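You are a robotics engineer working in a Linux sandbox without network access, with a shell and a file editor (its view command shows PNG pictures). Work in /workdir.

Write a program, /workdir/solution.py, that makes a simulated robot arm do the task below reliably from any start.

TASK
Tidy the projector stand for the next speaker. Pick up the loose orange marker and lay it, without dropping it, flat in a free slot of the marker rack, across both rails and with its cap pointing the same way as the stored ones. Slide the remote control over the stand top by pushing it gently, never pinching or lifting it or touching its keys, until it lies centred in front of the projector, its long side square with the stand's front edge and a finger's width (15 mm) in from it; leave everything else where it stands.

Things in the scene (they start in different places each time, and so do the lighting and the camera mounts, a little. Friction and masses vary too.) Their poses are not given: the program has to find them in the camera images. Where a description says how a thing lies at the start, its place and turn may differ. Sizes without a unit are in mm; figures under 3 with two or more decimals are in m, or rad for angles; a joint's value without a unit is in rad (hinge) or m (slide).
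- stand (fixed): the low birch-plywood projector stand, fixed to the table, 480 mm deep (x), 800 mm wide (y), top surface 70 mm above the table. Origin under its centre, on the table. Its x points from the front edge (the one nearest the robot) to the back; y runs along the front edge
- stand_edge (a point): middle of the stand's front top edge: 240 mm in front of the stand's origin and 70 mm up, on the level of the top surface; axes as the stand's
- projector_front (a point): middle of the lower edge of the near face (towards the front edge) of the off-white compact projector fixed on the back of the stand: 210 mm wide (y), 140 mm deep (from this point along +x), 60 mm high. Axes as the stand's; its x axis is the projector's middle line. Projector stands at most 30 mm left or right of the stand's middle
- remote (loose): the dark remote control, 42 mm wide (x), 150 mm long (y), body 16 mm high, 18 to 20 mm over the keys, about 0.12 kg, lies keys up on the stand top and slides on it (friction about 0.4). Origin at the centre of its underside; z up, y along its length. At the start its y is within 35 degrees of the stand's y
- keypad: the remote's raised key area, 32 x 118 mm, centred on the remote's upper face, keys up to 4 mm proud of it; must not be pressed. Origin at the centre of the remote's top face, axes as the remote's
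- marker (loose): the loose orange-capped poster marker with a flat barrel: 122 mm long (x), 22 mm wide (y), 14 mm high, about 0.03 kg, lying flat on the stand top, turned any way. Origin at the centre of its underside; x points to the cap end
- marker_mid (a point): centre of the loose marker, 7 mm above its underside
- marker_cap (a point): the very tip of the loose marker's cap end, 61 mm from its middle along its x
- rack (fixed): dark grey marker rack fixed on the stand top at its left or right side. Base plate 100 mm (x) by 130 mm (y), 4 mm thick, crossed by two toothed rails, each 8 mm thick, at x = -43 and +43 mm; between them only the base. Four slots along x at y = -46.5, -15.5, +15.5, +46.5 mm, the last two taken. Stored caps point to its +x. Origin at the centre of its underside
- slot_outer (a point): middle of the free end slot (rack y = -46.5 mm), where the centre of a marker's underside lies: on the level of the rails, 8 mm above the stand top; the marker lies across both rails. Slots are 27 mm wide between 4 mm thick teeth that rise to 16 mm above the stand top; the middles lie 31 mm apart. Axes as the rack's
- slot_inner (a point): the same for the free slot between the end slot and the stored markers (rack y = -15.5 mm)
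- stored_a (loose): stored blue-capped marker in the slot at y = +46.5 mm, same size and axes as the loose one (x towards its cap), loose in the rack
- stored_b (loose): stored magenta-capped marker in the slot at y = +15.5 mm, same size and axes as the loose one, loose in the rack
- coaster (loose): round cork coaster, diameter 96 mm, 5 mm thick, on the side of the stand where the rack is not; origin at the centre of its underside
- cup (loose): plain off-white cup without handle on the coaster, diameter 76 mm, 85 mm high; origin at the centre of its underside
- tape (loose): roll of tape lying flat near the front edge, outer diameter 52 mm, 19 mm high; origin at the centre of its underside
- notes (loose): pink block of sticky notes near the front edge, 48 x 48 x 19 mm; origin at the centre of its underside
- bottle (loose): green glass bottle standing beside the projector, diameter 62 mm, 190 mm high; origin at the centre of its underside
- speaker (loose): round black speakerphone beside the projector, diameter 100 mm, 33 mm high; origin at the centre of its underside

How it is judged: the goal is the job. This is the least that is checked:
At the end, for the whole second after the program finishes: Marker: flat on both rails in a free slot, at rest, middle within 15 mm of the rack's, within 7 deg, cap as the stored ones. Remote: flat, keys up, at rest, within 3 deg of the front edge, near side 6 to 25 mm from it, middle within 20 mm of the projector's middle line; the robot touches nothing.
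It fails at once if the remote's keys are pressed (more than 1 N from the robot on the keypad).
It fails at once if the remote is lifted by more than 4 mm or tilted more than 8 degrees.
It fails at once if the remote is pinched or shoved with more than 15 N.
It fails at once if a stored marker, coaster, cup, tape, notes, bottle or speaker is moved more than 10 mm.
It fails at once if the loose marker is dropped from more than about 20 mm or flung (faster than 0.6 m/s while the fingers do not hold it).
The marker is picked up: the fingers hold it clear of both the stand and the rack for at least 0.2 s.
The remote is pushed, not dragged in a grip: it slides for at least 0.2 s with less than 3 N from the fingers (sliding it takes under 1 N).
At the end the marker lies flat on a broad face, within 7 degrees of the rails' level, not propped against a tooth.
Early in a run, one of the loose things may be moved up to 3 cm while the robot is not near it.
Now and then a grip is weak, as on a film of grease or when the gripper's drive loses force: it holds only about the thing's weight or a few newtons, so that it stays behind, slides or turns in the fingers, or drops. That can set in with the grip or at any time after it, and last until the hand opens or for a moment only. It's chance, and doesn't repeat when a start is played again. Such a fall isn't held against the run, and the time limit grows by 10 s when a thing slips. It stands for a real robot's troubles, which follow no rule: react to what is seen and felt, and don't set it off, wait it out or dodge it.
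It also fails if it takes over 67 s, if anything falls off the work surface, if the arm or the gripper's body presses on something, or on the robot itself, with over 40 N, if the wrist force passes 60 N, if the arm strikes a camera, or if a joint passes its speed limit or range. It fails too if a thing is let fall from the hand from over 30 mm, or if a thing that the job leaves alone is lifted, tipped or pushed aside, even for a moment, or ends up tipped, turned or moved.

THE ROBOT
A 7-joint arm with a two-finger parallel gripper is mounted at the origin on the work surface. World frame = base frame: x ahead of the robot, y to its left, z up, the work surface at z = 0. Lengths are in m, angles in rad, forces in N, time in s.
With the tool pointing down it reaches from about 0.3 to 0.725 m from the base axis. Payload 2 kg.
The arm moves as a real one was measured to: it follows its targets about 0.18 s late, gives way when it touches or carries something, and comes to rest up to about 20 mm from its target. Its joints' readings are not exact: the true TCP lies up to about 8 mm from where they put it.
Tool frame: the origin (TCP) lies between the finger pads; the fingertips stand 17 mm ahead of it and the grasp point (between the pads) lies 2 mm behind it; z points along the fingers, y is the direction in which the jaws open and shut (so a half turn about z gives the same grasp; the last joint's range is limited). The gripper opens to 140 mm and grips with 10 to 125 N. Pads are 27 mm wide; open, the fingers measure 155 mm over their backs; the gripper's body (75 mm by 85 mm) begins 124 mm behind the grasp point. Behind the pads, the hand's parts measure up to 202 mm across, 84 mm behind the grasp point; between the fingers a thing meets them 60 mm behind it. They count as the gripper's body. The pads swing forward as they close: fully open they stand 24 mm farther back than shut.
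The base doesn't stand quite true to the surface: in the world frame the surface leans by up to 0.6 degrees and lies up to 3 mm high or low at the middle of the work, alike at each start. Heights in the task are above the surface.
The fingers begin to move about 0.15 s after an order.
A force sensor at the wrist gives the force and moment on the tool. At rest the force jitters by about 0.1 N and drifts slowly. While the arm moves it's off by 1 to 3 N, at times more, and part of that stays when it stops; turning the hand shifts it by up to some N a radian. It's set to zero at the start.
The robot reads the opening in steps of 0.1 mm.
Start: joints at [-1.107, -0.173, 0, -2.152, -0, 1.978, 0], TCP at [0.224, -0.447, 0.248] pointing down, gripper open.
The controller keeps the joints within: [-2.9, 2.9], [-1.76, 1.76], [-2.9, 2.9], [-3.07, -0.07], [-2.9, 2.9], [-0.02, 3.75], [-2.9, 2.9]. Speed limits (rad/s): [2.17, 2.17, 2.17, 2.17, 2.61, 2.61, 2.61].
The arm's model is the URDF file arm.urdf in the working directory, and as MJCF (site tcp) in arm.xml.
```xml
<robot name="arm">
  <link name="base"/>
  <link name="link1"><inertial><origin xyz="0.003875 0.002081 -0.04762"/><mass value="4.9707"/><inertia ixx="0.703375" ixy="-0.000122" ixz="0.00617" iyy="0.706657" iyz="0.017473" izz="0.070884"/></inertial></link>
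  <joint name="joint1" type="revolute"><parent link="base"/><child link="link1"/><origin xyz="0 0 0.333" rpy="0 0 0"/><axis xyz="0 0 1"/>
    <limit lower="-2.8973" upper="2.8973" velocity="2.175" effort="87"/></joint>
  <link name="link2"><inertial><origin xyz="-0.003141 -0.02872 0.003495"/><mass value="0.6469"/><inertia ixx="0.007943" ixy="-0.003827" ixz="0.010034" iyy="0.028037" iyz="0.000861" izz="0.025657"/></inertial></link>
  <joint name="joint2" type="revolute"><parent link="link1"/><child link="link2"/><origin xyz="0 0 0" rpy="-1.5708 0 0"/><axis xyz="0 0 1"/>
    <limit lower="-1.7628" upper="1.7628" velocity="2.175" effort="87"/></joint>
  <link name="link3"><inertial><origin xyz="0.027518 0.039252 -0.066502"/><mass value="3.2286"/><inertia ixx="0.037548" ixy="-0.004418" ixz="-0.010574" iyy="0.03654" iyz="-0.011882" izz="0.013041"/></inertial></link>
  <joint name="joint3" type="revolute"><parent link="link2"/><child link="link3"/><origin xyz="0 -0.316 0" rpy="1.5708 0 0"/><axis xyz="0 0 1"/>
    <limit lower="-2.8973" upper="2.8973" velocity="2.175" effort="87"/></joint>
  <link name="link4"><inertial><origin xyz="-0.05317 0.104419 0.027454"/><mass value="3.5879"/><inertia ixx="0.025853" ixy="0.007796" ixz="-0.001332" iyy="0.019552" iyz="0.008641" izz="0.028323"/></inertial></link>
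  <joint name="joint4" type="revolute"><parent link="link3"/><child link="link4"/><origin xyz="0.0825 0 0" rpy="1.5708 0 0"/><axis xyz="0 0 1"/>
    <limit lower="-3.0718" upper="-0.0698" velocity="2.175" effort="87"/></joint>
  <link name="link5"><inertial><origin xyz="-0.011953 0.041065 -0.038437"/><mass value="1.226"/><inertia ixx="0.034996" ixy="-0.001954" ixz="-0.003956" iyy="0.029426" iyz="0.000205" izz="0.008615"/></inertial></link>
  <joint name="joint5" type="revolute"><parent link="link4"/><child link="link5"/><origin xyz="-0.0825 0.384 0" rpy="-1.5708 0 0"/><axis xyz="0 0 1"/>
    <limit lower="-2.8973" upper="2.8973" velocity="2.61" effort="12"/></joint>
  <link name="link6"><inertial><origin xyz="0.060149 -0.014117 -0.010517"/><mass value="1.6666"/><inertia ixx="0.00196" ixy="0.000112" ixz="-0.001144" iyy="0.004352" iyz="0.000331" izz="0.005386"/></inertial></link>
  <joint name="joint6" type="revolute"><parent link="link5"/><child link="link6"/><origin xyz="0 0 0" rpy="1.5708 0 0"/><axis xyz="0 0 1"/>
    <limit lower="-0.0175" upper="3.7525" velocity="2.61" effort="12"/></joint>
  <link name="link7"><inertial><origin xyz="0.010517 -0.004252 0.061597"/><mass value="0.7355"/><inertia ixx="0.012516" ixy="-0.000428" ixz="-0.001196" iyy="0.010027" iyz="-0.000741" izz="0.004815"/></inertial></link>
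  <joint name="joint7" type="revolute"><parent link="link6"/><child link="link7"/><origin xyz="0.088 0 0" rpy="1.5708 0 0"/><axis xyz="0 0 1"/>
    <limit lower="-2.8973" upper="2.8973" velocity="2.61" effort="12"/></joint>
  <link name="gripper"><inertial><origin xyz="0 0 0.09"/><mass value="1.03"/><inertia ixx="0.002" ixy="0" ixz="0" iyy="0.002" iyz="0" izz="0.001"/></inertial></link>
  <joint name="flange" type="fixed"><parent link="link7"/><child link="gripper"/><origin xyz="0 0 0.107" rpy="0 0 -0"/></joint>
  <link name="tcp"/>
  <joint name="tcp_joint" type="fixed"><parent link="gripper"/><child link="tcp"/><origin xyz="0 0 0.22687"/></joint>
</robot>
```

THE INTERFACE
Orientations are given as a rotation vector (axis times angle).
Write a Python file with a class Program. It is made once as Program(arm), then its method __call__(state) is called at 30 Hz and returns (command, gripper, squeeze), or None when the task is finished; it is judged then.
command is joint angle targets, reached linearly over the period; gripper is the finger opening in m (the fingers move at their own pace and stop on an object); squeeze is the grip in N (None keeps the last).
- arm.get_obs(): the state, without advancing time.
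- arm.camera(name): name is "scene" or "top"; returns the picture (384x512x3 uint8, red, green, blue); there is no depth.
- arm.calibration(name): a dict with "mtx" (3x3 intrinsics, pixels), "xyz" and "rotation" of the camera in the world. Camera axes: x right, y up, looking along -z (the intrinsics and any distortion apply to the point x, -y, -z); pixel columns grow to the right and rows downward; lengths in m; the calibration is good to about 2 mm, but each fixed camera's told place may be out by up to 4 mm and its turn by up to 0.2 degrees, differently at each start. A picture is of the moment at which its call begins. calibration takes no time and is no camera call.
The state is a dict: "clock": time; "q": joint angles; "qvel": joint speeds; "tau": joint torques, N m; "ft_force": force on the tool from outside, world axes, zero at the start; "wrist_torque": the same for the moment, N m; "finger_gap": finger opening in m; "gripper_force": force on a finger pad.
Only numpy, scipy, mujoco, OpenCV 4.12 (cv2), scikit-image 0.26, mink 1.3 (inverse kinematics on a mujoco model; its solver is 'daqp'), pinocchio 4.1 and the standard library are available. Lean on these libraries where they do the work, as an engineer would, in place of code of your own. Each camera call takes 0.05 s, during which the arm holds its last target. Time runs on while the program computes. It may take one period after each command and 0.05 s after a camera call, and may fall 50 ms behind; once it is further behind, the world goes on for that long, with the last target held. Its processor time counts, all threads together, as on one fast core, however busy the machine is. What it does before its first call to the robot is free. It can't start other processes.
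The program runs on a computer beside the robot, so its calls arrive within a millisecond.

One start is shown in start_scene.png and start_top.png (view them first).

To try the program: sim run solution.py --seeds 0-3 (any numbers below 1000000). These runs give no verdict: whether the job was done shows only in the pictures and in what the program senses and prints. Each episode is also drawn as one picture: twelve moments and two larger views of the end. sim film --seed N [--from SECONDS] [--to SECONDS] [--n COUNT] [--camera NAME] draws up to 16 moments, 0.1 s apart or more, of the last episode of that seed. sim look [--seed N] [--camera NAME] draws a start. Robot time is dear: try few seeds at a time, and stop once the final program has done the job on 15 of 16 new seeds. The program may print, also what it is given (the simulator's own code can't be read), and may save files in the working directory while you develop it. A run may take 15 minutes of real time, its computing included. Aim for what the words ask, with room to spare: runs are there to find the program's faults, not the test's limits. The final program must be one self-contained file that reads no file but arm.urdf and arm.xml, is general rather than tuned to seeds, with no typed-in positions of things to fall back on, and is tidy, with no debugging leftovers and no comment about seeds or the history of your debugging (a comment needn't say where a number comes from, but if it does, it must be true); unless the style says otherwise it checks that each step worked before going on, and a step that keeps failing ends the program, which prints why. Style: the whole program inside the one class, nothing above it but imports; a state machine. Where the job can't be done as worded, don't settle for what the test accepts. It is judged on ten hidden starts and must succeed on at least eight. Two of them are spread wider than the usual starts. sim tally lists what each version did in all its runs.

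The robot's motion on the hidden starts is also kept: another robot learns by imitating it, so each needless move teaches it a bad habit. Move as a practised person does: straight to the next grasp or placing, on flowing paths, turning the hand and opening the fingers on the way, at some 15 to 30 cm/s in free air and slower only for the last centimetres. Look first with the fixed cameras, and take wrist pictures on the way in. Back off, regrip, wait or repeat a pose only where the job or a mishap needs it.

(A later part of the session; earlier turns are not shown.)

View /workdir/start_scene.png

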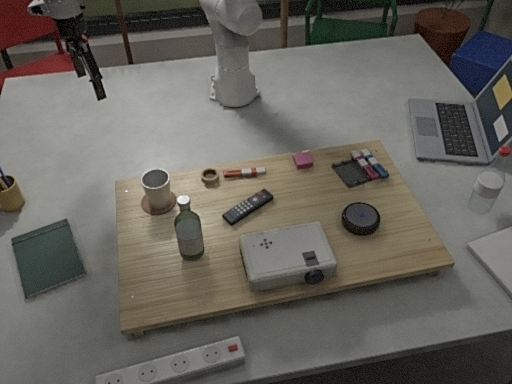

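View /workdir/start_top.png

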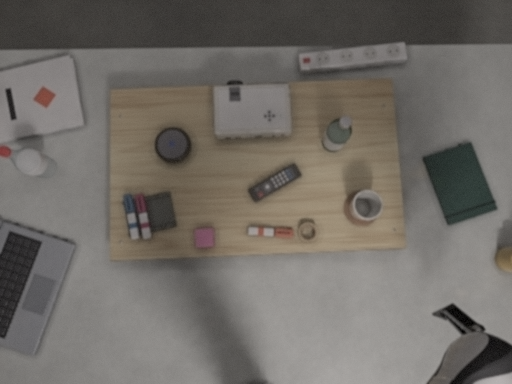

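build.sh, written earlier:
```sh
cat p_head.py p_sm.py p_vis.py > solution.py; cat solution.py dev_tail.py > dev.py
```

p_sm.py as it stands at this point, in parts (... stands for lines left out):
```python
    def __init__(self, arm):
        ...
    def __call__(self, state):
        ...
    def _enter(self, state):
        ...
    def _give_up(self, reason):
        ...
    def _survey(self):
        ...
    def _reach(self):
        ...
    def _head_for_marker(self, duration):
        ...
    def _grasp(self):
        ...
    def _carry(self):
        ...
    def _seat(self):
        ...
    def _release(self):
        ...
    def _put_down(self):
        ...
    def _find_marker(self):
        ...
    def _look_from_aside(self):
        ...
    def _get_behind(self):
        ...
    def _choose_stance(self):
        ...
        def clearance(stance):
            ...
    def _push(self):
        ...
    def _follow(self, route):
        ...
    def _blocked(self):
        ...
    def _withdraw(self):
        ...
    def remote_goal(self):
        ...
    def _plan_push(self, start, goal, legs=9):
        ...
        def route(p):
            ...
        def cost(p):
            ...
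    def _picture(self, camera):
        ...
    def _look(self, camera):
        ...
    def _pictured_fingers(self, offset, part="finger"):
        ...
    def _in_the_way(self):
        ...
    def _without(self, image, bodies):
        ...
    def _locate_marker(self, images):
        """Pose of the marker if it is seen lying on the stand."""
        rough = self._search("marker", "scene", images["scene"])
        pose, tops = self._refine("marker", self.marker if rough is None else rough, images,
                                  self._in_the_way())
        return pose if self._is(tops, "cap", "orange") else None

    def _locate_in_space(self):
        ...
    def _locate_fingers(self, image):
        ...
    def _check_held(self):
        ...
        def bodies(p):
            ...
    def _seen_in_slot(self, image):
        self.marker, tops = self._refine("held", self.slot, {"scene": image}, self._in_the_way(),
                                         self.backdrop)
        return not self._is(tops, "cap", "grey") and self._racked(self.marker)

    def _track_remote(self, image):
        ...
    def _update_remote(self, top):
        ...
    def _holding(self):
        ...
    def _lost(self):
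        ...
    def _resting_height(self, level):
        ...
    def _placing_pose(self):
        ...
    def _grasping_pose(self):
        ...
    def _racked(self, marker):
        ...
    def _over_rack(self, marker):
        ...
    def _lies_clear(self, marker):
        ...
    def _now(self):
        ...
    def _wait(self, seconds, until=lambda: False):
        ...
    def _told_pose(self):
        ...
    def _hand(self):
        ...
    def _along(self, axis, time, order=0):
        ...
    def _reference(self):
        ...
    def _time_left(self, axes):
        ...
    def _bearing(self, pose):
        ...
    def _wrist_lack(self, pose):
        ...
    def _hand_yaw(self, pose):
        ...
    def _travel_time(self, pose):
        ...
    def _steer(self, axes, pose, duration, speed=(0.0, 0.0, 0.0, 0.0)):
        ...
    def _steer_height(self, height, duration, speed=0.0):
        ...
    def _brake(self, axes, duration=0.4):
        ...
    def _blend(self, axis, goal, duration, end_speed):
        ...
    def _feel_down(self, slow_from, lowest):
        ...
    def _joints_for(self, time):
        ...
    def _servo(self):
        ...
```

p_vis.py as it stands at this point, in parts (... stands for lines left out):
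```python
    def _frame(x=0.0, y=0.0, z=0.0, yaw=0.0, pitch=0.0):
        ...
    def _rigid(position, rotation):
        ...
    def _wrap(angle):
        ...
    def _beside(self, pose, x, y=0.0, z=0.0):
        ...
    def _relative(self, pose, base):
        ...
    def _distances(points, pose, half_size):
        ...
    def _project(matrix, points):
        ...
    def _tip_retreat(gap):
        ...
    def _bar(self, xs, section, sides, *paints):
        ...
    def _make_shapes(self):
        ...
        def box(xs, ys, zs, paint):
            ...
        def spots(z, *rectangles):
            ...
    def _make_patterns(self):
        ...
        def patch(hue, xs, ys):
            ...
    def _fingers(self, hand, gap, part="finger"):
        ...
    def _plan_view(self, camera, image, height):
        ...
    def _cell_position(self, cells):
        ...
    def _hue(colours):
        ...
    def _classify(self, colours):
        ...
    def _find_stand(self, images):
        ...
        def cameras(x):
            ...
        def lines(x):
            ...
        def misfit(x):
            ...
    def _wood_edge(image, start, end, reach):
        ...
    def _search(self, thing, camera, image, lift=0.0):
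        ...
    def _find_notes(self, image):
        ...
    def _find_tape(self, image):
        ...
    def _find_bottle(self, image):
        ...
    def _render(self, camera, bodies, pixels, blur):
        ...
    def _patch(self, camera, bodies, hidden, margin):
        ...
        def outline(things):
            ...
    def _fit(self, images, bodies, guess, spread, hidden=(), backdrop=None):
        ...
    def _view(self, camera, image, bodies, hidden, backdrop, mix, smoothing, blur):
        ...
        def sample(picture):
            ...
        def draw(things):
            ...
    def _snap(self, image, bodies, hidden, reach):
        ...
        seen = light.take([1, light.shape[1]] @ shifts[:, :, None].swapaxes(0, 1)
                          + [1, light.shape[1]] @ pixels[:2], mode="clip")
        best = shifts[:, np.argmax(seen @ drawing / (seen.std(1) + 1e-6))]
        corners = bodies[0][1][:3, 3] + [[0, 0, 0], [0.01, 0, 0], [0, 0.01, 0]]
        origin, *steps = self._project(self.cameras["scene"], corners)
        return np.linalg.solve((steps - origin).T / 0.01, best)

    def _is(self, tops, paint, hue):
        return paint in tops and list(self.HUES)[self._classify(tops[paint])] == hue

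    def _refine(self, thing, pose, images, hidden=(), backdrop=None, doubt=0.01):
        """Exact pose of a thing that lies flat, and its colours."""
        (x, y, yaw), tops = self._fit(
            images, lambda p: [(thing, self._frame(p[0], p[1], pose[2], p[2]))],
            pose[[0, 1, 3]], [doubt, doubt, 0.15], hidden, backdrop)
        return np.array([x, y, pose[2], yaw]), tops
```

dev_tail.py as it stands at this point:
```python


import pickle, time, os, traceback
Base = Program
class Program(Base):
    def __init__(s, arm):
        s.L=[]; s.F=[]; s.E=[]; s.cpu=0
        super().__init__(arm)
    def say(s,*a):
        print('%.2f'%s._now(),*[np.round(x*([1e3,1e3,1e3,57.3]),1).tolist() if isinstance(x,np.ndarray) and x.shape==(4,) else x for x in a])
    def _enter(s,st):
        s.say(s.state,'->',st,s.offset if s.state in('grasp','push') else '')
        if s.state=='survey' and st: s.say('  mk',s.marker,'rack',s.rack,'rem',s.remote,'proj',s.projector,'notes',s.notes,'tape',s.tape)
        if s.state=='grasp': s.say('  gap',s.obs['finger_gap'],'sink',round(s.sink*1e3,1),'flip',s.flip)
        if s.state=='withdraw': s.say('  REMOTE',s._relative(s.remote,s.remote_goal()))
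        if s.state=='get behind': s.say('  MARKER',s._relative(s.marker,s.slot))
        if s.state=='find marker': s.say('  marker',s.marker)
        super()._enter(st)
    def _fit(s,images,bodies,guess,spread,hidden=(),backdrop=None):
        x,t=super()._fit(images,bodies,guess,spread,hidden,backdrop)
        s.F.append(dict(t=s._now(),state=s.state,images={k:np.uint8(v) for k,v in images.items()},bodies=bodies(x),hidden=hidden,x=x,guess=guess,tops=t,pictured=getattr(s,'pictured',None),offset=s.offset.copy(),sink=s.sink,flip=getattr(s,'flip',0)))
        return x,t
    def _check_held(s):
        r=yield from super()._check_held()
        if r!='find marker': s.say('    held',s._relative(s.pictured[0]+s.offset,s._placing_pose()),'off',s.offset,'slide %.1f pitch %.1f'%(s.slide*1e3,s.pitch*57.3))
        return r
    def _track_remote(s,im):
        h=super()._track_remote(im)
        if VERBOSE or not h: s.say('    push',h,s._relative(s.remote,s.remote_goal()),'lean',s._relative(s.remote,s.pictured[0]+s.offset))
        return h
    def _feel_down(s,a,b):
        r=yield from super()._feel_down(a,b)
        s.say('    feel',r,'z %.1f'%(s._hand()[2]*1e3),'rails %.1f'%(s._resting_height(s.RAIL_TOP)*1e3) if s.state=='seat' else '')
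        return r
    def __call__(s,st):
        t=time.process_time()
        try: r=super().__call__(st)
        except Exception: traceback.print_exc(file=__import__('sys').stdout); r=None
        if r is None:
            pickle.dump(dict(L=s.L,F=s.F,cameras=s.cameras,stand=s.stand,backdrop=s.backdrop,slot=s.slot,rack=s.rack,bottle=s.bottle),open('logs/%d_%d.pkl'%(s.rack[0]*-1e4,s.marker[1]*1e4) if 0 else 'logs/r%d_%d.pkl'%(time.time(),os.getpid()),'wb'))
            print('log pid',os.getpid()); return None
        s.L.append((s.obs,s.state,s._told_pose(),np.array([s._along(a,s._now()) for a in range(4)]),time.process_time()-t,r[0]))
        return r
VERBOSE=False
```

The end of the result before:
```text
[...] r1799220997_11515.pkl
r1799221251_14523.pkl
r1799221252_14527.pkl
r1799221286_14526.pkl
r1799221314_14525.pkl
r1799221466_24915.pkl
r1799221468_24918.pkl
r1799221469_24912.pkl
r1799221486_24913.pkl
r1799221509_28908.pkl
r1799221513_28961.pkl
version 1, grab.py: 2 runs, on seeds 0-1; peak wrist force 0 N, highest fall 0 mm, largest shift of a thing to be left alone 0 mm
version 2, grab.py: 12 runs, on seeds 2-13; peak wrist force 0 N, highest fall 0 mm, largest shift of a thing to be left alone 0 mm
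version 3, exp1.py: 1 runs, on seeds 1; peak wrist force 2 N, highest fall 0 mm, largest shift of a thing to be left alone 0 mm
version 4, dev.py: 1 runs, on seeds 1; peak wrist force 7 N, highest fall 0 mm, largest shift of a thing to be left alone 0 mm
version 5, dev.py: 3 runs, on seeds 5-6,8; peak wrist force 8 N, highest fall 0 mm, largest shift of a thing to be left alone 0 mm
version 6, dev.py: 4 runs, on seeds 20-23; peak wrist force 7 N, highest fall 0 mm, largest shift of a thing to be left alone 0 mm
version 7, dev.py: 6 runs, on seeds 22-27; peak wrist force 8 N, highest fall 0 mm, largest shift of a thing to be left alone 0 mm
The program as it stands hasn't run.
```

```bash
cd /workdir && sed -n '/def _look_from_aside/,/watching the work/p' p_sm.py; cat ov.py ed.py
```

```bash
cd /workdir && ls pics; OMP_NUM_THREADS=1 python refit.py 28961 | tail -30
```

```text
    def _look_from_aside(self):
        """Clears the top camera's view, so that both cameras give the marker's height too."""
        side, y = np.sign(self.rack[1]), self._hand()[1]
        y += -0.26 * side if y * side > 0.1 else 0.28 * side
        aside = np.array([-0.2, y, 0.0, 0.0])
        self._steer(self.FLAT, aside, self._travel_time(aside))
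        yield from self._wait(self._time_left(self.FLAT) - 0.15)
        return self._locate_in_space()

    # ------------------------------------------------------------------ states: the remote

    def _get_behind(self):
        """Brings the spread fingertips down behind the remote, checking the rack on the way."""
        start, opening = self._choose_stance()
        duration = self._travel_time(start)
        self._steer((1, 3), start, duration)
        # Going across before going back keeps the hand away from the bottle.
        across = abs(self._hand()[1] - start[1])
        yield from self._wait(0.25 * duration if across > 0.15 else 0.0)
        self._steer((0,), start, self._time_left(self.FLAT))
        self.opening = opening
        if not self.marker_racked:
            yield from self._wait(self._time_left(self.FLAT) - 0.55)
            self.marker_racked = self._seen_in_slot((yield from self._look("scene")))
            if not self.marker_racked:
                return "find marker"
        yield from self._wait(self._time_left(self.FLAT) - 0.3)
        level = self.PUSH_HEIGHT - self._tip_retreat(self.opening)
        if (yield from self._feel_down(level + 0.003, level)):
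            if self._hand()[2] > level + 0.006:
                return "withdraw"
            self.offset[2] += level - self.PUSH_HEIGHT - self._hand()[2]
            self._steer_height(level, 0.3)
        return "push"

    def _choose_stance(self):
        """Hand pose and opening behind the remote: the widest that keeps clear of other things."""
        def clearance(stance):
            pose, opening = stance
            fingers = min(self._distances(self.clutter, self._beside(pose, 0.0, side * (opening / 2 + 0.004)),
                                          (self.PAD_HALF_WIDTH, 0.01)).min(initial=1.0) for side in (-1, 1))
            bottle = self._distances(self.bottle[0][1][:2, 3], pose, (0.038, 0.062 + 0.28 * opening))
            return min(fingers, bottle - 0.036, 0.01)

        inwards = -np.sign(self.remote[1])
        stances = [(self._beside(self.remote, self.REACH + room, inwards * aside), opening)
                   for room, aside, opening in ((0.014, 0.0, self.PUSH_OPENING), (0.012, 0.0, 0.07),
                                                (0.012, 0.015, 0.07), (0.009, 0.0, 0.04))]
        return max(stances, key=clearance)

    def _push(self):
        """Pushes with both fingertips, planning the rest of the way anew from each picture."""
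        goal, start = self.remote_goal(), self.remote
        lean = np.array([-self.REACH, self._relative(start, self._reference())[1]])
        turns, misses = [self.offset[3]] * 2, 0
        for _ in range(25):
            route = self._plan_push(self._beside(self._reference(), *lean), goal)
            stopped = self._follow(np.array([self._beside(pose, *-lean) for pose in route]))
            yield from self._wait(self._time_left(self.FLAT) if stopped else 0.22, until=self._blocked)
            if self._blocked():
                break
            image = yield from self._look("scene")
            hand = self.pictured[0] + self.offset
            if self._relative(self.remote, hand)[0] > lean[0]:
                self.remote = self._beside(hand * [1, 1, 0, 1], *lean)
            misses = 0 if self._track_remote(image) else misses + 1
            if misses > 1 or (stopped and self.remote[0] - goal[0] < 0.003):
                break
            if np.linalg.norm((self.remote - start)[:2]) > 0.006:  # it lies against the fingers
                seen = self._relative(self.remote, hand)
                lean += (0.8 if stopped else 0.5) * (seen[:2] - lean)
                turns.append(self.offset[3] + seen[3])
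                self.offset[3] = np.clip(np.mean(turns[-6:]), -0.08, 0.08)
            yield
        return "withdraw"

    def _follow(self, route):
        """Steers along the first part of a route towards the front edge; says if it ends there."""
        gone, horizon = route[0, 0] - route[:, 0], 0.6
        speed = -self._along(0, self._now(), 1)
        step = horizon * (speed + self.PUSH_SPEED) / 2
        if gone[-1] < step + 0.004:
            duration = np.clip(2 * gone[-1] / max(speed, 0.04), 0.4, 1.4)
            self._steer(self.FLAT, route[-1], duration)
            return duration < 0.7
        before, after = (np.array([np.interp(distance, gone, axis) for axis in route.T])
                         for distance in (step - 0.004, step + 0.004))
        self._steer(self.FLAT, (before + after) / 2, horizon, (after - before) / 0.008 * self.PUSH_SPEED)
        return False

    def _blocked(self):
        return np.linalg.norm(self.obs["ft_force"] - self.calm) > 7.0

    def _withdraw(self):
        """Backs off the remote, rises, and checks where it lies."""
        self._steer(self.FLAT, self._beside(self._reference(), 0.012), 0.45)
        yield from self._wait(0.12)
        self._steer_height(0.08, 0.8)
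        yield from self._wait(0.85)
        image = yield from self._look("scene")
        if not self._track_remote(image):
            self.remote = self._search("remote", "scene", image)
            if self.remote is None or not self._track_remote(image):
                return self._give_up("the remote is not to be seen")
        error = self._relative(self.remote, self.remote_goal())
        if error[0] > 0.006 or (error[0] > -0.003 and abs(error[3]) > 0.035):
            return "get behind"
        if error[0] < -0.007 or abs(error[1]) > 0.017 or abs(error[3]) > 0.045:
            return self._give_up("the remote is off its place where a push from behind cannot mend it")
        return None

    def remote_goal(self):
        x = -self.STAND_DEPTH / 2 + self.EDGE_GAP + self.REMOTE_HALF[0]
        return np.array([x, self.projector[1], 0.0, 0.0])

    def _plan_push(self, start, goal, legs=9):
        """Poses for the remote: turning gently, hardly moving sideways, clear of tape and notes."""
        xs = np.linspace(start[0], goal[0], legs + 1)
        leg = max(xs[0] - xs[1], 1e-4)
        ring = 0.026 * np.exp(1j * np.linspace(0, 2 * np.pi, 12, endpoint=False))
        square = 0.026 * np.array([1, 1 + 1j, 1j, -1 + 1j, -1, -1 - 1j, -1j, 1 - 1j])
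        rims = np.r_[self.tape[:2] @ [1, 1j] + ring,
                     self.notes[:2] @ [1, 1j] + square * np.exp(1j * self.notes[3])]
        room = self.REMOTE_HALF + 0.008
        ending = np.clip(1 - (xs - goal[0]) / 0.03, 0, 1)

        def route(p):
            yaws = np.r_[start[3], p[legs:], goal[3]]
            course = (yaws[1:] + yaws[:-1]) / 2 + p[:legs]
            return start[1] - leg * np.r_[0, np.cumsum(np.tan(course))], yaws

        def cost(p):
            ys, yaws = route(p)
            local = (rims - (xs + 1j * ys)[1:, None]) * np.exp(-1j * yaws[1:, None])
            overlap = np.maximum(room[1] - np.abs(local.imag), 0) \
                * np.clip((room[0] - np.abs(local.real)) / 0.008 + 1, 0, 1)
            weight = np.sqrt(leg / 0.15)
            return np.r_[weight * p[:legs] / 0.12, weight * np.diff(yaws) / leg / 5.0,
                         weight * ending * yaws / 0.03, (ys[-1] - goal[1]) / 0.004,
                         overlap.max(1) / 0.003]

        limits = np.r_[np.full(legs, 0.35), np.full(legs - 1, 0.7)]
        best = least_squares(cost, np.zeros(2 * legs - 1), bounds=(-limits, limits), max_nfev=8).x
        ys, yaws = route(best)
        return np.column_stack([xs, ys, np.zeros(legs + 1), yaws])

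    # ------------------------------------------------------------------ watching the work
import cv2,numpy as np
def overlay(p,cam,im,bodies,hidden=(),k=7,w=72,h=60):
    px=p._patch(cam,bodies,[],0); c=np.int32([(px[0].min()+px[0].max()-w)/2,(px[1].min()+px[1].max()-h)/2]).clip(0,[511-w,383-h])
    o=cv2.convertScaleAbs(cv2.resize(im[c[1]:c[1]+h,c[0]:c[0]+w,::-1],None,fx=k,fy=k,interpolation=cv2.INTER_CUBIC),alpha=1.4)
    for bs,col in((bodies,(0,255,0)),(hidden,(255,120,0))):
      for sh,fr in bs:
        for quads,_ in p.shapes[sh]:
            for q in (p._project(p.cameras[cam]@fr,quads)-c+.5)*k-.5:
                e=q[1]-q[0];f=q[2]-q[1]
                if e[0]*f[1]-e[1]*f[0]<0: cv2.polylines(o,[np.int32(q*16)],True,col,1,cv2.LINE_AA,4)
    return o
class Ed:
    def __init__(s,f): s.f=f; s.s=open(f).read()
    def rep(s,a,b):
        assert s.s.count(a)==1,(s.s.count(a),a); s.s=s.s.replace(a,b)
    def cut(s,a,b,new):
        i=s.s.index(a); j=s.s.index(b,i); s.s=s.s[:i]+new+s.s[j:]
    def save(s): open(s.f,'w').write(s.s)
```

```text
film_15_1.png
film_16_1.png
film_17_5.png
film_18_6.png
film_19_8.png
film_23_20.png
film_23_21.png
film_23_22.png
film_23_23.png
film_29_22.png
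film_29_23.png
film_29_24.png
film_29_25.png
film_29_26.png
film_29_27.png
look_1.png
look_10.png
look_11.png
look_12.png
look_2.png
look_3.png
look_4.png
look_5.png
look_6.png
look_7.png
look_8.png
look_9.png
logs/r1799221513_28961.pkl
5.0 carry 6 [-6.6  3.1 -2.2 -0.9  0. ] [0.1 0.4 0.2 0.4 0. ] 40ms
6.5 carry 6 [-0.7  4.5 -2.1 -3.6  0. ] [0.1 0.1 0.3 0.2 0. ] 76ms
7.1 seat 6 [4.3 5.7 0.5 0.  0. ] [3.3 0.5 0.4 0.  0. ] 78ms
11.6 push 6 [-49.4   4.7  -0.5] [0.1 0.  0.1] 33ms
11.9 push 6 [-40.9   5.3  -4.8] [0.1 0.  0.3] 34ms
12.3 push 6 [-38.    4.7  -2.6] [0.2 0.  0.3] 26ms
12.6 push 6 [-37.8   5.5  -4.3] [0.2 0.1 0.2] 23ms
13.0 push 6 [-36.9   6.4  -4.2] [0.2 0.1 0.1] 23ms
13.3 push 6 [-36.9   7.5  -4.8] [0.2 0.1 0.2] 24ms
13.7 push 6 [-37.5   8.   -4.4] [0.2 0.1 0.3] 24ms
14.0 push 6 [-37.3   7.5  -5. ] [0.2 0.1 0.1] 24ms
14.4 push 6 [-38.3   6.3  -3.3] [0.2 0.1 0.2] 31ms
15.1 push 6 [-39.2   5.1  -3.9] [0.5 0.1 0.3] 24ms
16.2 withdraw 6 [-50.6   6.8  -1.2] [0.2 0.  0.1] 26ms
18.0 push 6 [-45.5   8.1  -6.5] [0.3 0.  0.3] 28ms
18.6 push 6 [-39.9   6.4  -2.6] [0.5 0.  0.2] 22ms
19.6 withdraw 6 [-50.2   6.7   0. ] [0.2 0.1 0.2] 29ms
```

View /workdir/pics/film_29_27.png

View /workdir/m2.png

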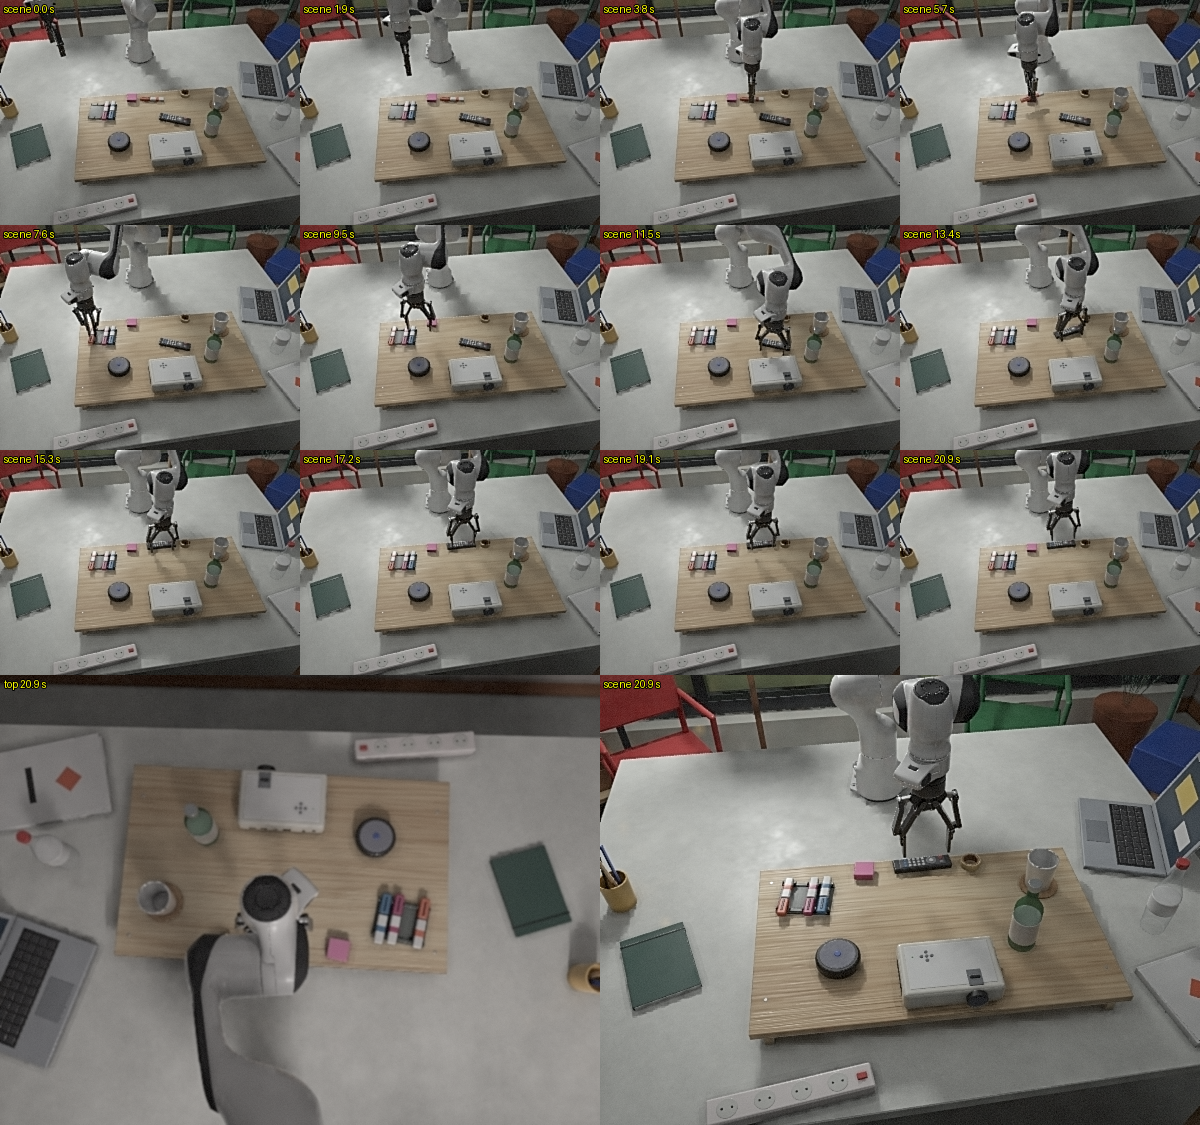

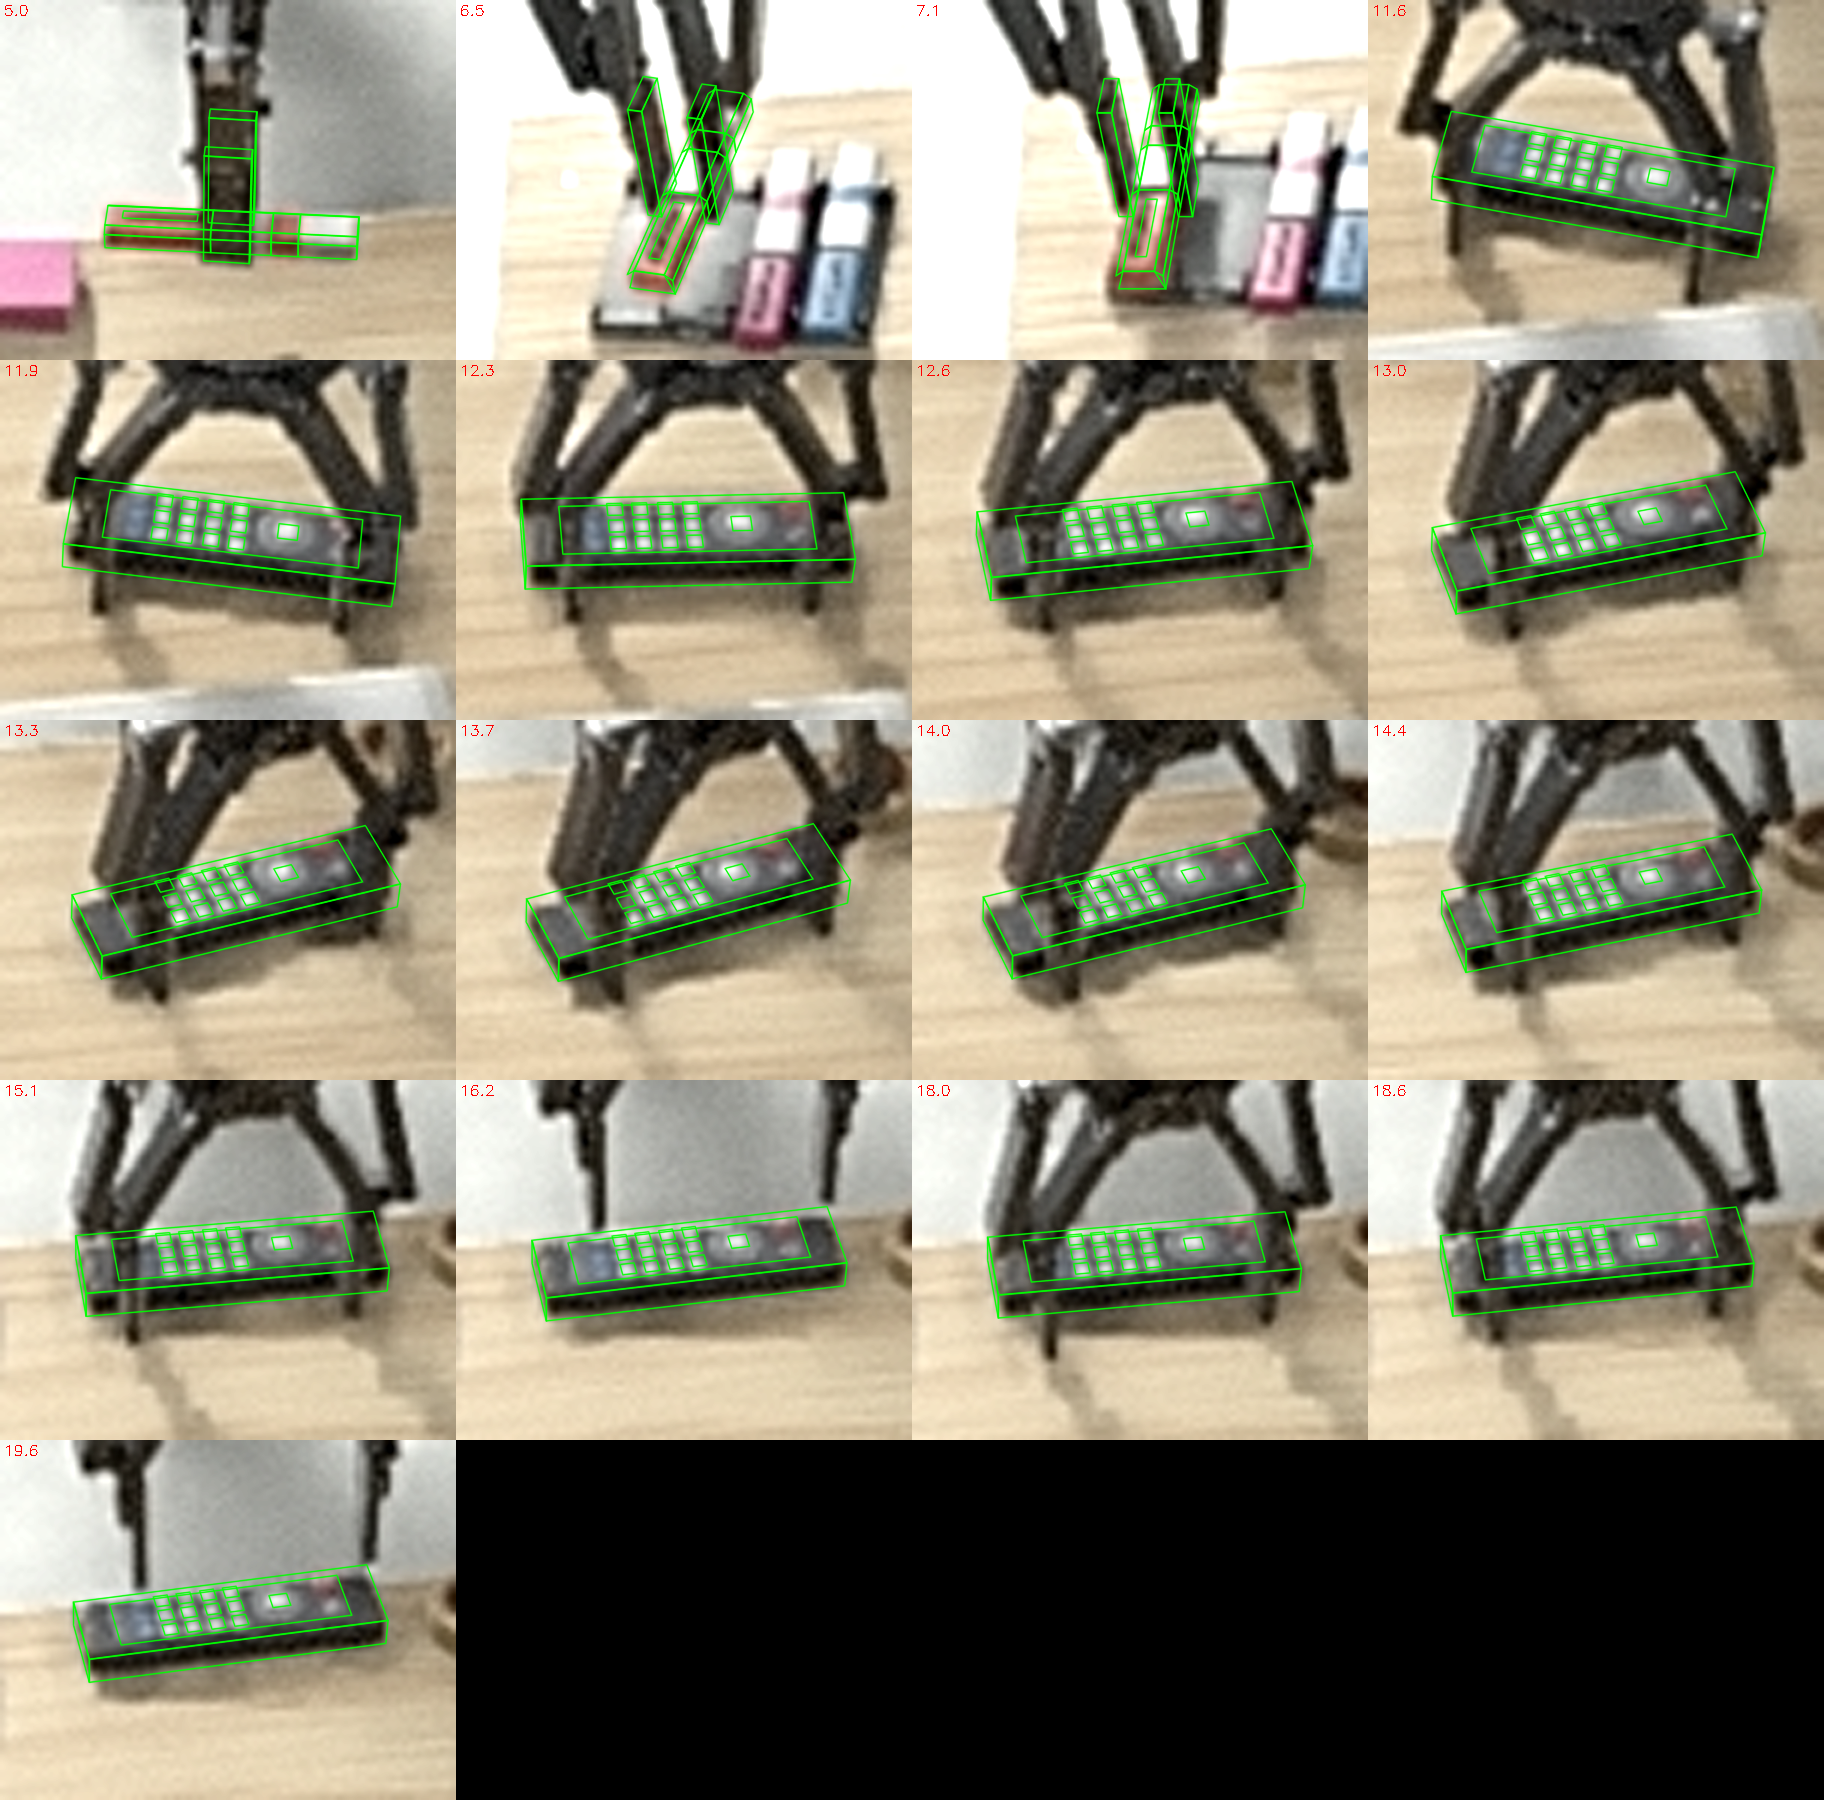

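```bash
cd /workdir && cat > e1.py <<'E'
from ed import Ed
e=Ed('p_sm.py')
e.rep('''        return pose if self._is(tops, "cap", "orange") else None''','''        return pose if self._has_orange_cap(tops) else None''')
e.rep('''        return not self._is(tops, "cap", "grey") and self._racked(self.marker)''','''        return self._has_orange_cap(tops) and self._racked(self.marker)''')
e.s=e.s.replace('remote_goal','_remote_goal')
e.save()
e=Ed('p_vis.py')
e.cut('    def _is(self','    def _refine','''    def _has_orange_cap(self, tops):
        """Glare pales the cap, but it stays redder than the barrel's white and than wood."""
        if "cap" not in tops:
            return False
        white = [tops[paint] @ self.REDNESS for paint in ("tail", "barrel") if paint in tops]
        return tops["cap"] @ self.REDNESS - min(white, default=8.0) > 13.0

''')
e.save()
e=Ed('dev_tail.py'); e.s=e.s.replace('remote_goal','_remote_goal')
e.rep('''    def _check_held(s):''','''    def _release(s):
        s.told_release=s._told_pose()
        return (yield from super()._release())
    def _withdraw(s):
        s.told_end=s._told_pose()
        r=yield from super()._withdraw()
        if not TRUTH: return r
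        s.say('  scene says',s._relative(s.remote,s._remote_goal()),r)
        s.state='truth'
        a=np.array([-0.2,-0.3*np.sign(s.rack[1]),0,0]); s._steer_height(0.16,0.8); yield from s._wait(0.3); s._steer(s.FLAT,a,1.4); yield from s._wait(1.6)
        im={c:s._picture(c) for c in('top','scene')}
        rem,_=s._refine('remote',s.remote,{'top':im['top']}); rem,_=s._refine('remote',rem,{'top':im['top']})
        r2,_=s._refine('remote',rem,{'scene':im['scene']},(),s.backdrop)
        mk,_=s._refine('held',s.slot,im,s.bottle,s.backdrop)
        s.truth=dict(remote=rem,marker=mk,told_end=s.told_end,told_release=s.told_release,im=im)
        s.say('  TRUTH remote',s._relative(rem,s._remote_goal()),'scene',s._relative(r2,s._remote_goal()),'vs told',s._relative(rem,s.told_end),'marker',s._relative(mk,s.slot),'vs told',s._relative(mk,s.told_release))
        return None
    def _check_held(s):''')
e.rep("bottle=s.bottle)","bottle=s.bottle,truth=getattr(s,'truth',None))")
e.s+='TRUTH=True\n'
e.save()
E
python e1.py; grep -n "_is(" p_*.py; sh build.sh; cat build.sh
OMP_NUM_THREADS=1 python - <<'E'
import glob,pickle,numpy as np
for f in sorted(glob.glob('logs/*')):
    D=pickle.load(open(f,'rb'))
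    print(f[-10:],[(F['state'][:3],int(F['tops']['cap']@[1,-1,0]),int(min([F['tops'][p]@[1,-1,0] for p in('tail','barrel') if p in F['tops']],default=99))) for F in D['F'] if 'cap' in F['tops'] and F['state'] in('reach','get behind','find marker')])
E
```

```text
cat p_head.py p_sm.py p_vis.py > solution.py; cat solution.py dev_tail.py > dev.py
9_5491.pkl [('rea', 67, 1), ('rea', 67, 1), ('rea', 66, 1), ('rea', 67, 2), ('fin', 63, 0), ('fin', 64, -1)]
2_7698.pkl [('rea', 38, 10), ('rea', 37, 10), ('rea', 38, 10), ('rea', 32, 9), ('fin', 22, 9), ('fin', 22, 6)]
3_9553.pkl [('rea', 39, 10), ('rea', 38, 10), ('rea', 35, 10), ('rea', 39, 9)]
_11515.pkl [('rea', 31, 7), ('rea', 32, 7), ('rea', 30, 7), ('rea', 29, 7)]
_14523.pkl [('rea', 32, 6), ('rea', 32, 6), ('rea', 32, 6), ('rea', 31, 6)]
_14527.pkl [('rea', 32, 8), ('rea', 34, 8), ('rea', 32, 8), ('rea', 32, 9)]
_14526.pkl [('rea', 29, 7), ('rea', 29, 7), ('rea', 28, 7), ('rea', 27, 7), ('fin', 11, 12), ('fin', 11, 12)]
_14525.pkl [('rea', 35, 7), ('rea', 33, 6), ('rea', 32, 7), ('rea', 30, 7)]
_24915.pkl [('rea', 32, 7), ('rea', 34, 7), ('rea', 32, 7), ('rea', 32, 9), ('get', 26, 6)]
_24918.pkl [('rea', 42, 9), ('rea', 43, 9), ('rea', 43, 9), ('rea', 43, 9), ('get', 34, 8)]
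_24912.pkl [('rea', 35, 7), ('rea', 34, 7), ('rea', 33, 7), ('rea', 30, 7), ('get', 37, 8)]
_24913.pkl [('rea', 34, 5), ('rea', 34, 6), ('rea', 33, 6), ('fin', 34, 6), ('fin', 35, 7), ('rea', 34, 6), ('rea', 34, 6), ('rea', 33, 5), ('fin', 33, 5), ('fin', 35, 6), ('rea', 34, 6), ('rea', 33, 5), ('get', 22, 8)]
_28908.pkl [('rea', 32, 8), ('rea', 33, 7), ('rea', 33, 8), ('rea', 33, 7), ('get', 44, 9)]
_28961.pkl [('rea', 41, 7), ('rea', 41, 7), ('rea', 41, 7), ('rea', 40, 7), ('get', 33, 5)]
```

```bash
cd /workdir && sed -i 's/default=8.0) > 13.0/default=8.0) > 10.0/; s/but it stays redder than the barrel.s white and than wood/but it stays redder than the white parts/' p_vis.py && sh build.sh && sim run dev.py --seeds 24,27,28,29 | grep -v "drawn\|peaks\|printed\|survey ->\|-> grasp\|-> seat\|-> release\|-> get behind"
```

```text
seed 24: ran (18.58 s, 0.5 s of it while the program computed)
    0.42   mk [-181.0, -32.8, 0.0, -133.4] rack [-101.1, 279.9, 0.0, -3.1] rem [-27.0, 37.7, 0.0, -10.8] proj [88.0, 4.0, 0.0, 0.0] notes [-172.0, -142.0, 0.0, 0.0] tape [-188.0, 144.0, 0.0, 0.0]
    4.00     feel True z 3.6 
    4.30 grasp -> carry [-5.2, 6.1, -5.9, 0.0]
    4.30   gap 0.020711 sink 2.0 flip 0.0
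    4.92     held [-67.4, -265.1, 32.3, -130.6] off [-9.8, 9.2, -5.9, -1.5] slide -0.4 pitch 0.0
    6.15     held [-10.2, -34.5, 33.8, -15.7] off [-9.4, 5.1, -5.9, -1.9] slide -3.4 pitch 0.0
    6.73     held [0.1, -0.2, 19.6, -0.8] off [-9.4, 4.6, -5.9, -2.6] slide -3.4 pitch -0.0
    7.57     feel True z 10.8 rails 10.0
    10.00     feel False z -1.0 
    10.00 get behind -> push 
    10.00   MARKER [-0.3, -0.8, 0.0, 1.3]
    14.05 push -> withdraw [-9.4, 4.6, -5.9, -2.4]
    Stopped in state 'withdraw': the remote is off its place where a push from behind cannot mend it.
    15.13   scene says [-3.6, 0.8, 0.0, 3.9] None
    17.17   TRUTH remote [1.3, 0.3, 0.0, 1.8] scene [-0.3, 0.3, 0.0, 1.8] vs told [-41.3, 5.5, -1.4, -0.7] marker [1.3, -1.3, 0.0, 1.9] vs told [-11.8, 3.3, -8.7, -0.7]
    17.17 truth -> None 
    log pid 4924
seed 27: ran (19.67 s, 0.3 s of it while the program computed)
    0.33   mk [-179.7, -36.0, 0.0, -100.1] rack [-119.4, -284.2, 0.0, -9.4] rem [-28.6, 54.0, 0.0, -21.8] proj [90.0, 16.0, 0.0, 0.0] notes [-197.0, -135.0, 0.0, 0.0] tape [-202.0, 138.0, 0.0, 0.0]
    4.13     feel True z 2.6 
    4.43 grasp -> carry [0.8, 2.1, -4.8, 0.0]
    4.43   gap 0.020711 sink 2.0 flip 0.0
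    5.05     held [-107.6, 279.0, 32.3, -91.7] off [-6.7, 3.2, -4.8, -1.6] slide -0.8 pitch 0.0
    6.57     held [-5.7, 23.3, 33.8, -7.2] off [-1.1, 4.2, -4.8, -1.7] slide -3.2 pitch -0.0
    7.15     held [-0.2, 1.0, 19.5, 0.7] off [-1.0, 5.2, -4.8, -0.9] slide -3.2 pitch 0.0
    8.08     feel True z 8.7 rails 10.0
    11.28     feel False z -1.0 
    11.28 get behind -> push 
    11.28   MARKER [4.2, -0.4, 0.0, -0.3]
    15.15 push -> withdraw [-1.0, 5.2, -4.8, -4.3]
    16.23   scene says [0.4, -1.1, 0.0, 3.2] get behind
    18.27   TRUTH remote [1.6, -1.7, 0.0, 3.5] scene [2.7, -1.0, 0.0, 3.3] vs told [-37.5, 5.0, -0.4, -0.8] marker [3.7, 0.5, 0.0, 0.0] vs told [-1.2, 5.5, -5.6, -1.0]
    18.27 truth -> None 
    log pid 4923
seed 28: ran (24.08 s, 0.35 s of it while the program computed)
    0.36   mk [-170.4, 8.2, 0.0, -72.0] rack [-114.7, -284.2, 0.0, 8.2] rem [-27.8, 37.2, 0.0, 12.9] proj [82.0, -12.0, 0.0, 0.0] notes [-187.2, -142.2, 0.0, 10.3] tape [-172.0, 144.0, 0.0, 0.0]
    4.36     feel True z 1.9 
    4.66 grasp -> carry [-6.0, 4.0, -4.1, 0.0]
    4.66   gap 0.020711 sink 2.0 flip 0.0
    5.28     held [-18.8, 340.8, 32.2, -81.0] off [-10.4, 2.9, -4.1, -1.4] slide -0.9 pitch 0.0
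    6.69     held [7.2, 33.7, 33.8, -4.3] off [-5.8, 7.1, -4.1, 1.5] slide 3.3 pitch -0.0
    7.28     held [-0.7, 0.1, 19.4, -0.1] off [-5.9, 7.3, -4.1, 1.3] slide 3.3 pitch -0.0
    7.74     feel True z 18.9 rails 10.0
    7.83     held [-0.3, -0.2, 10.8, -0.5] off [-5.9, 7.3, -4.1, 1.0] slide 3.3 pitch -0.0
    8.39     feel True z 19.0 rails 10.0
    8.47     held [-0.1, 2.2, 11.1, -0.2] off [-5.9, 7.3, -4.1, 0.8] slide 3.3 pitch -0.0
    8.93     held [0.1, -2.1, 14.4, 0.1] off [-5.9, 7.3, -4.1, 0.9] slide 3.3 pitch -0.0
    9.59     feel True z 18.6 rails 10.0
    9.68     held [-0.2, -1.8, 10.5, 0.2] off [-5.9, 7.4, -4.1, 1.0] slide 3.3 pitch -0.0
    10.12     held [0.6, 1.5, 13.4, -0.1] off [-5.9, 7.3, -4.1, 1.0] slide 3.3 pitch -0.0
    10.66     feel True z 19.3 rails 10.0
    10.84 release -> find marker 
    13.46   marker [-112.6, -329.9, 7.1, 8.6]
    15.61     feel False z -1.5 
    15.61 get behind -> push 
    15.61   MARKER [-4.4, 0.9, -0.9, 0.4]
    19.59 push -> withdraw [-5.9, 7.3, -4.1, -3.8]
    20.68   scene says [1.6, -0.8, 0.0, 4.0] get behind
    22.71   TRUTH remote [1.6, -1.4, 0.0, 1.7] scene [7.2, -0.1, 0.0, 2.7] vs told [-41.5, 6.5, 0.3, -2.2] marker [-4.2, 1.0, 0.0, 0.7] vs told [-5.2, 4.4, -15.5, 1.5]
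    22.71 truth -> None 
    log pid 4927
seed 29: ran (19.42 s, 0.29 s of it while the program computed)
    0.35   mk [-180.4, 0.8, 0.0, 1.6] rack [-125.8, -289.3, 0.0, 3.5] rem [-33.7, 40.2, 0.0, -21.6] proj [84.0, -28.0, 0.0, 0.0] notes [-197.0, -139.0, 0.0, 0.0] tape [-114.0, 0.0, 0.0, 0.0]
    4.15     feel True z 3.3 
    4.45 grasp -> carry [2.0, 0.0, -5.6, 0.0]
    4.45   gap 0.020711 sink 2.0 flip 0.0
    5.07     held [-37.4, 340.0, 32.1, -4.0] off [-2.2, 2.8, -5.6, -2.2] slide 2.7 pitch -0.0
    6.38     held [-1.4, 36.3, 33.7, 1.4] off [-1.0, 5.5, -5.6, -0.4] slide 4.0 pitch -0.0
    6.97     held [-0.4, -1.7, 19.6, -0.2] off [-0.9, 4.1, -5.6, -0.7] slide 4.0 pitch -0.0
    7.87     feel True z 9.8 rails 10.0
    11.03     feel False z -1.0 
    11.03 get behind -> push 
    11.03   MARKER [0.3, 0.4, 0.0, -1.7]
    14.15     push False [35.5, 119.6, 0.0, 36.6] lean [-38.6, -4.4, 4.6, 0.0]
    14.93 push -> withdraw [-0.9, 4.1, -5.6, -2.0]
    Stopped in state 'withdraw': the remote is off its place where a push from behind cannot mend it.
    16.02   scene says [-4.5, 83.5, 0.0, 4.7] None
    18.05   TRUTH remote [-1.9, 82.4, 0.0, 2.5] scene [-2.8, 83.0, 0.0, 2.6] vs told [-41.1, -1.5, -1.1, 0.5] marker [0.1, 0.6, 0.0, -1.6] vs told [3.7, 5.2, -7.4, -2.2]
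    18.05 truth -> None 
    log pid 4925
4 run
```

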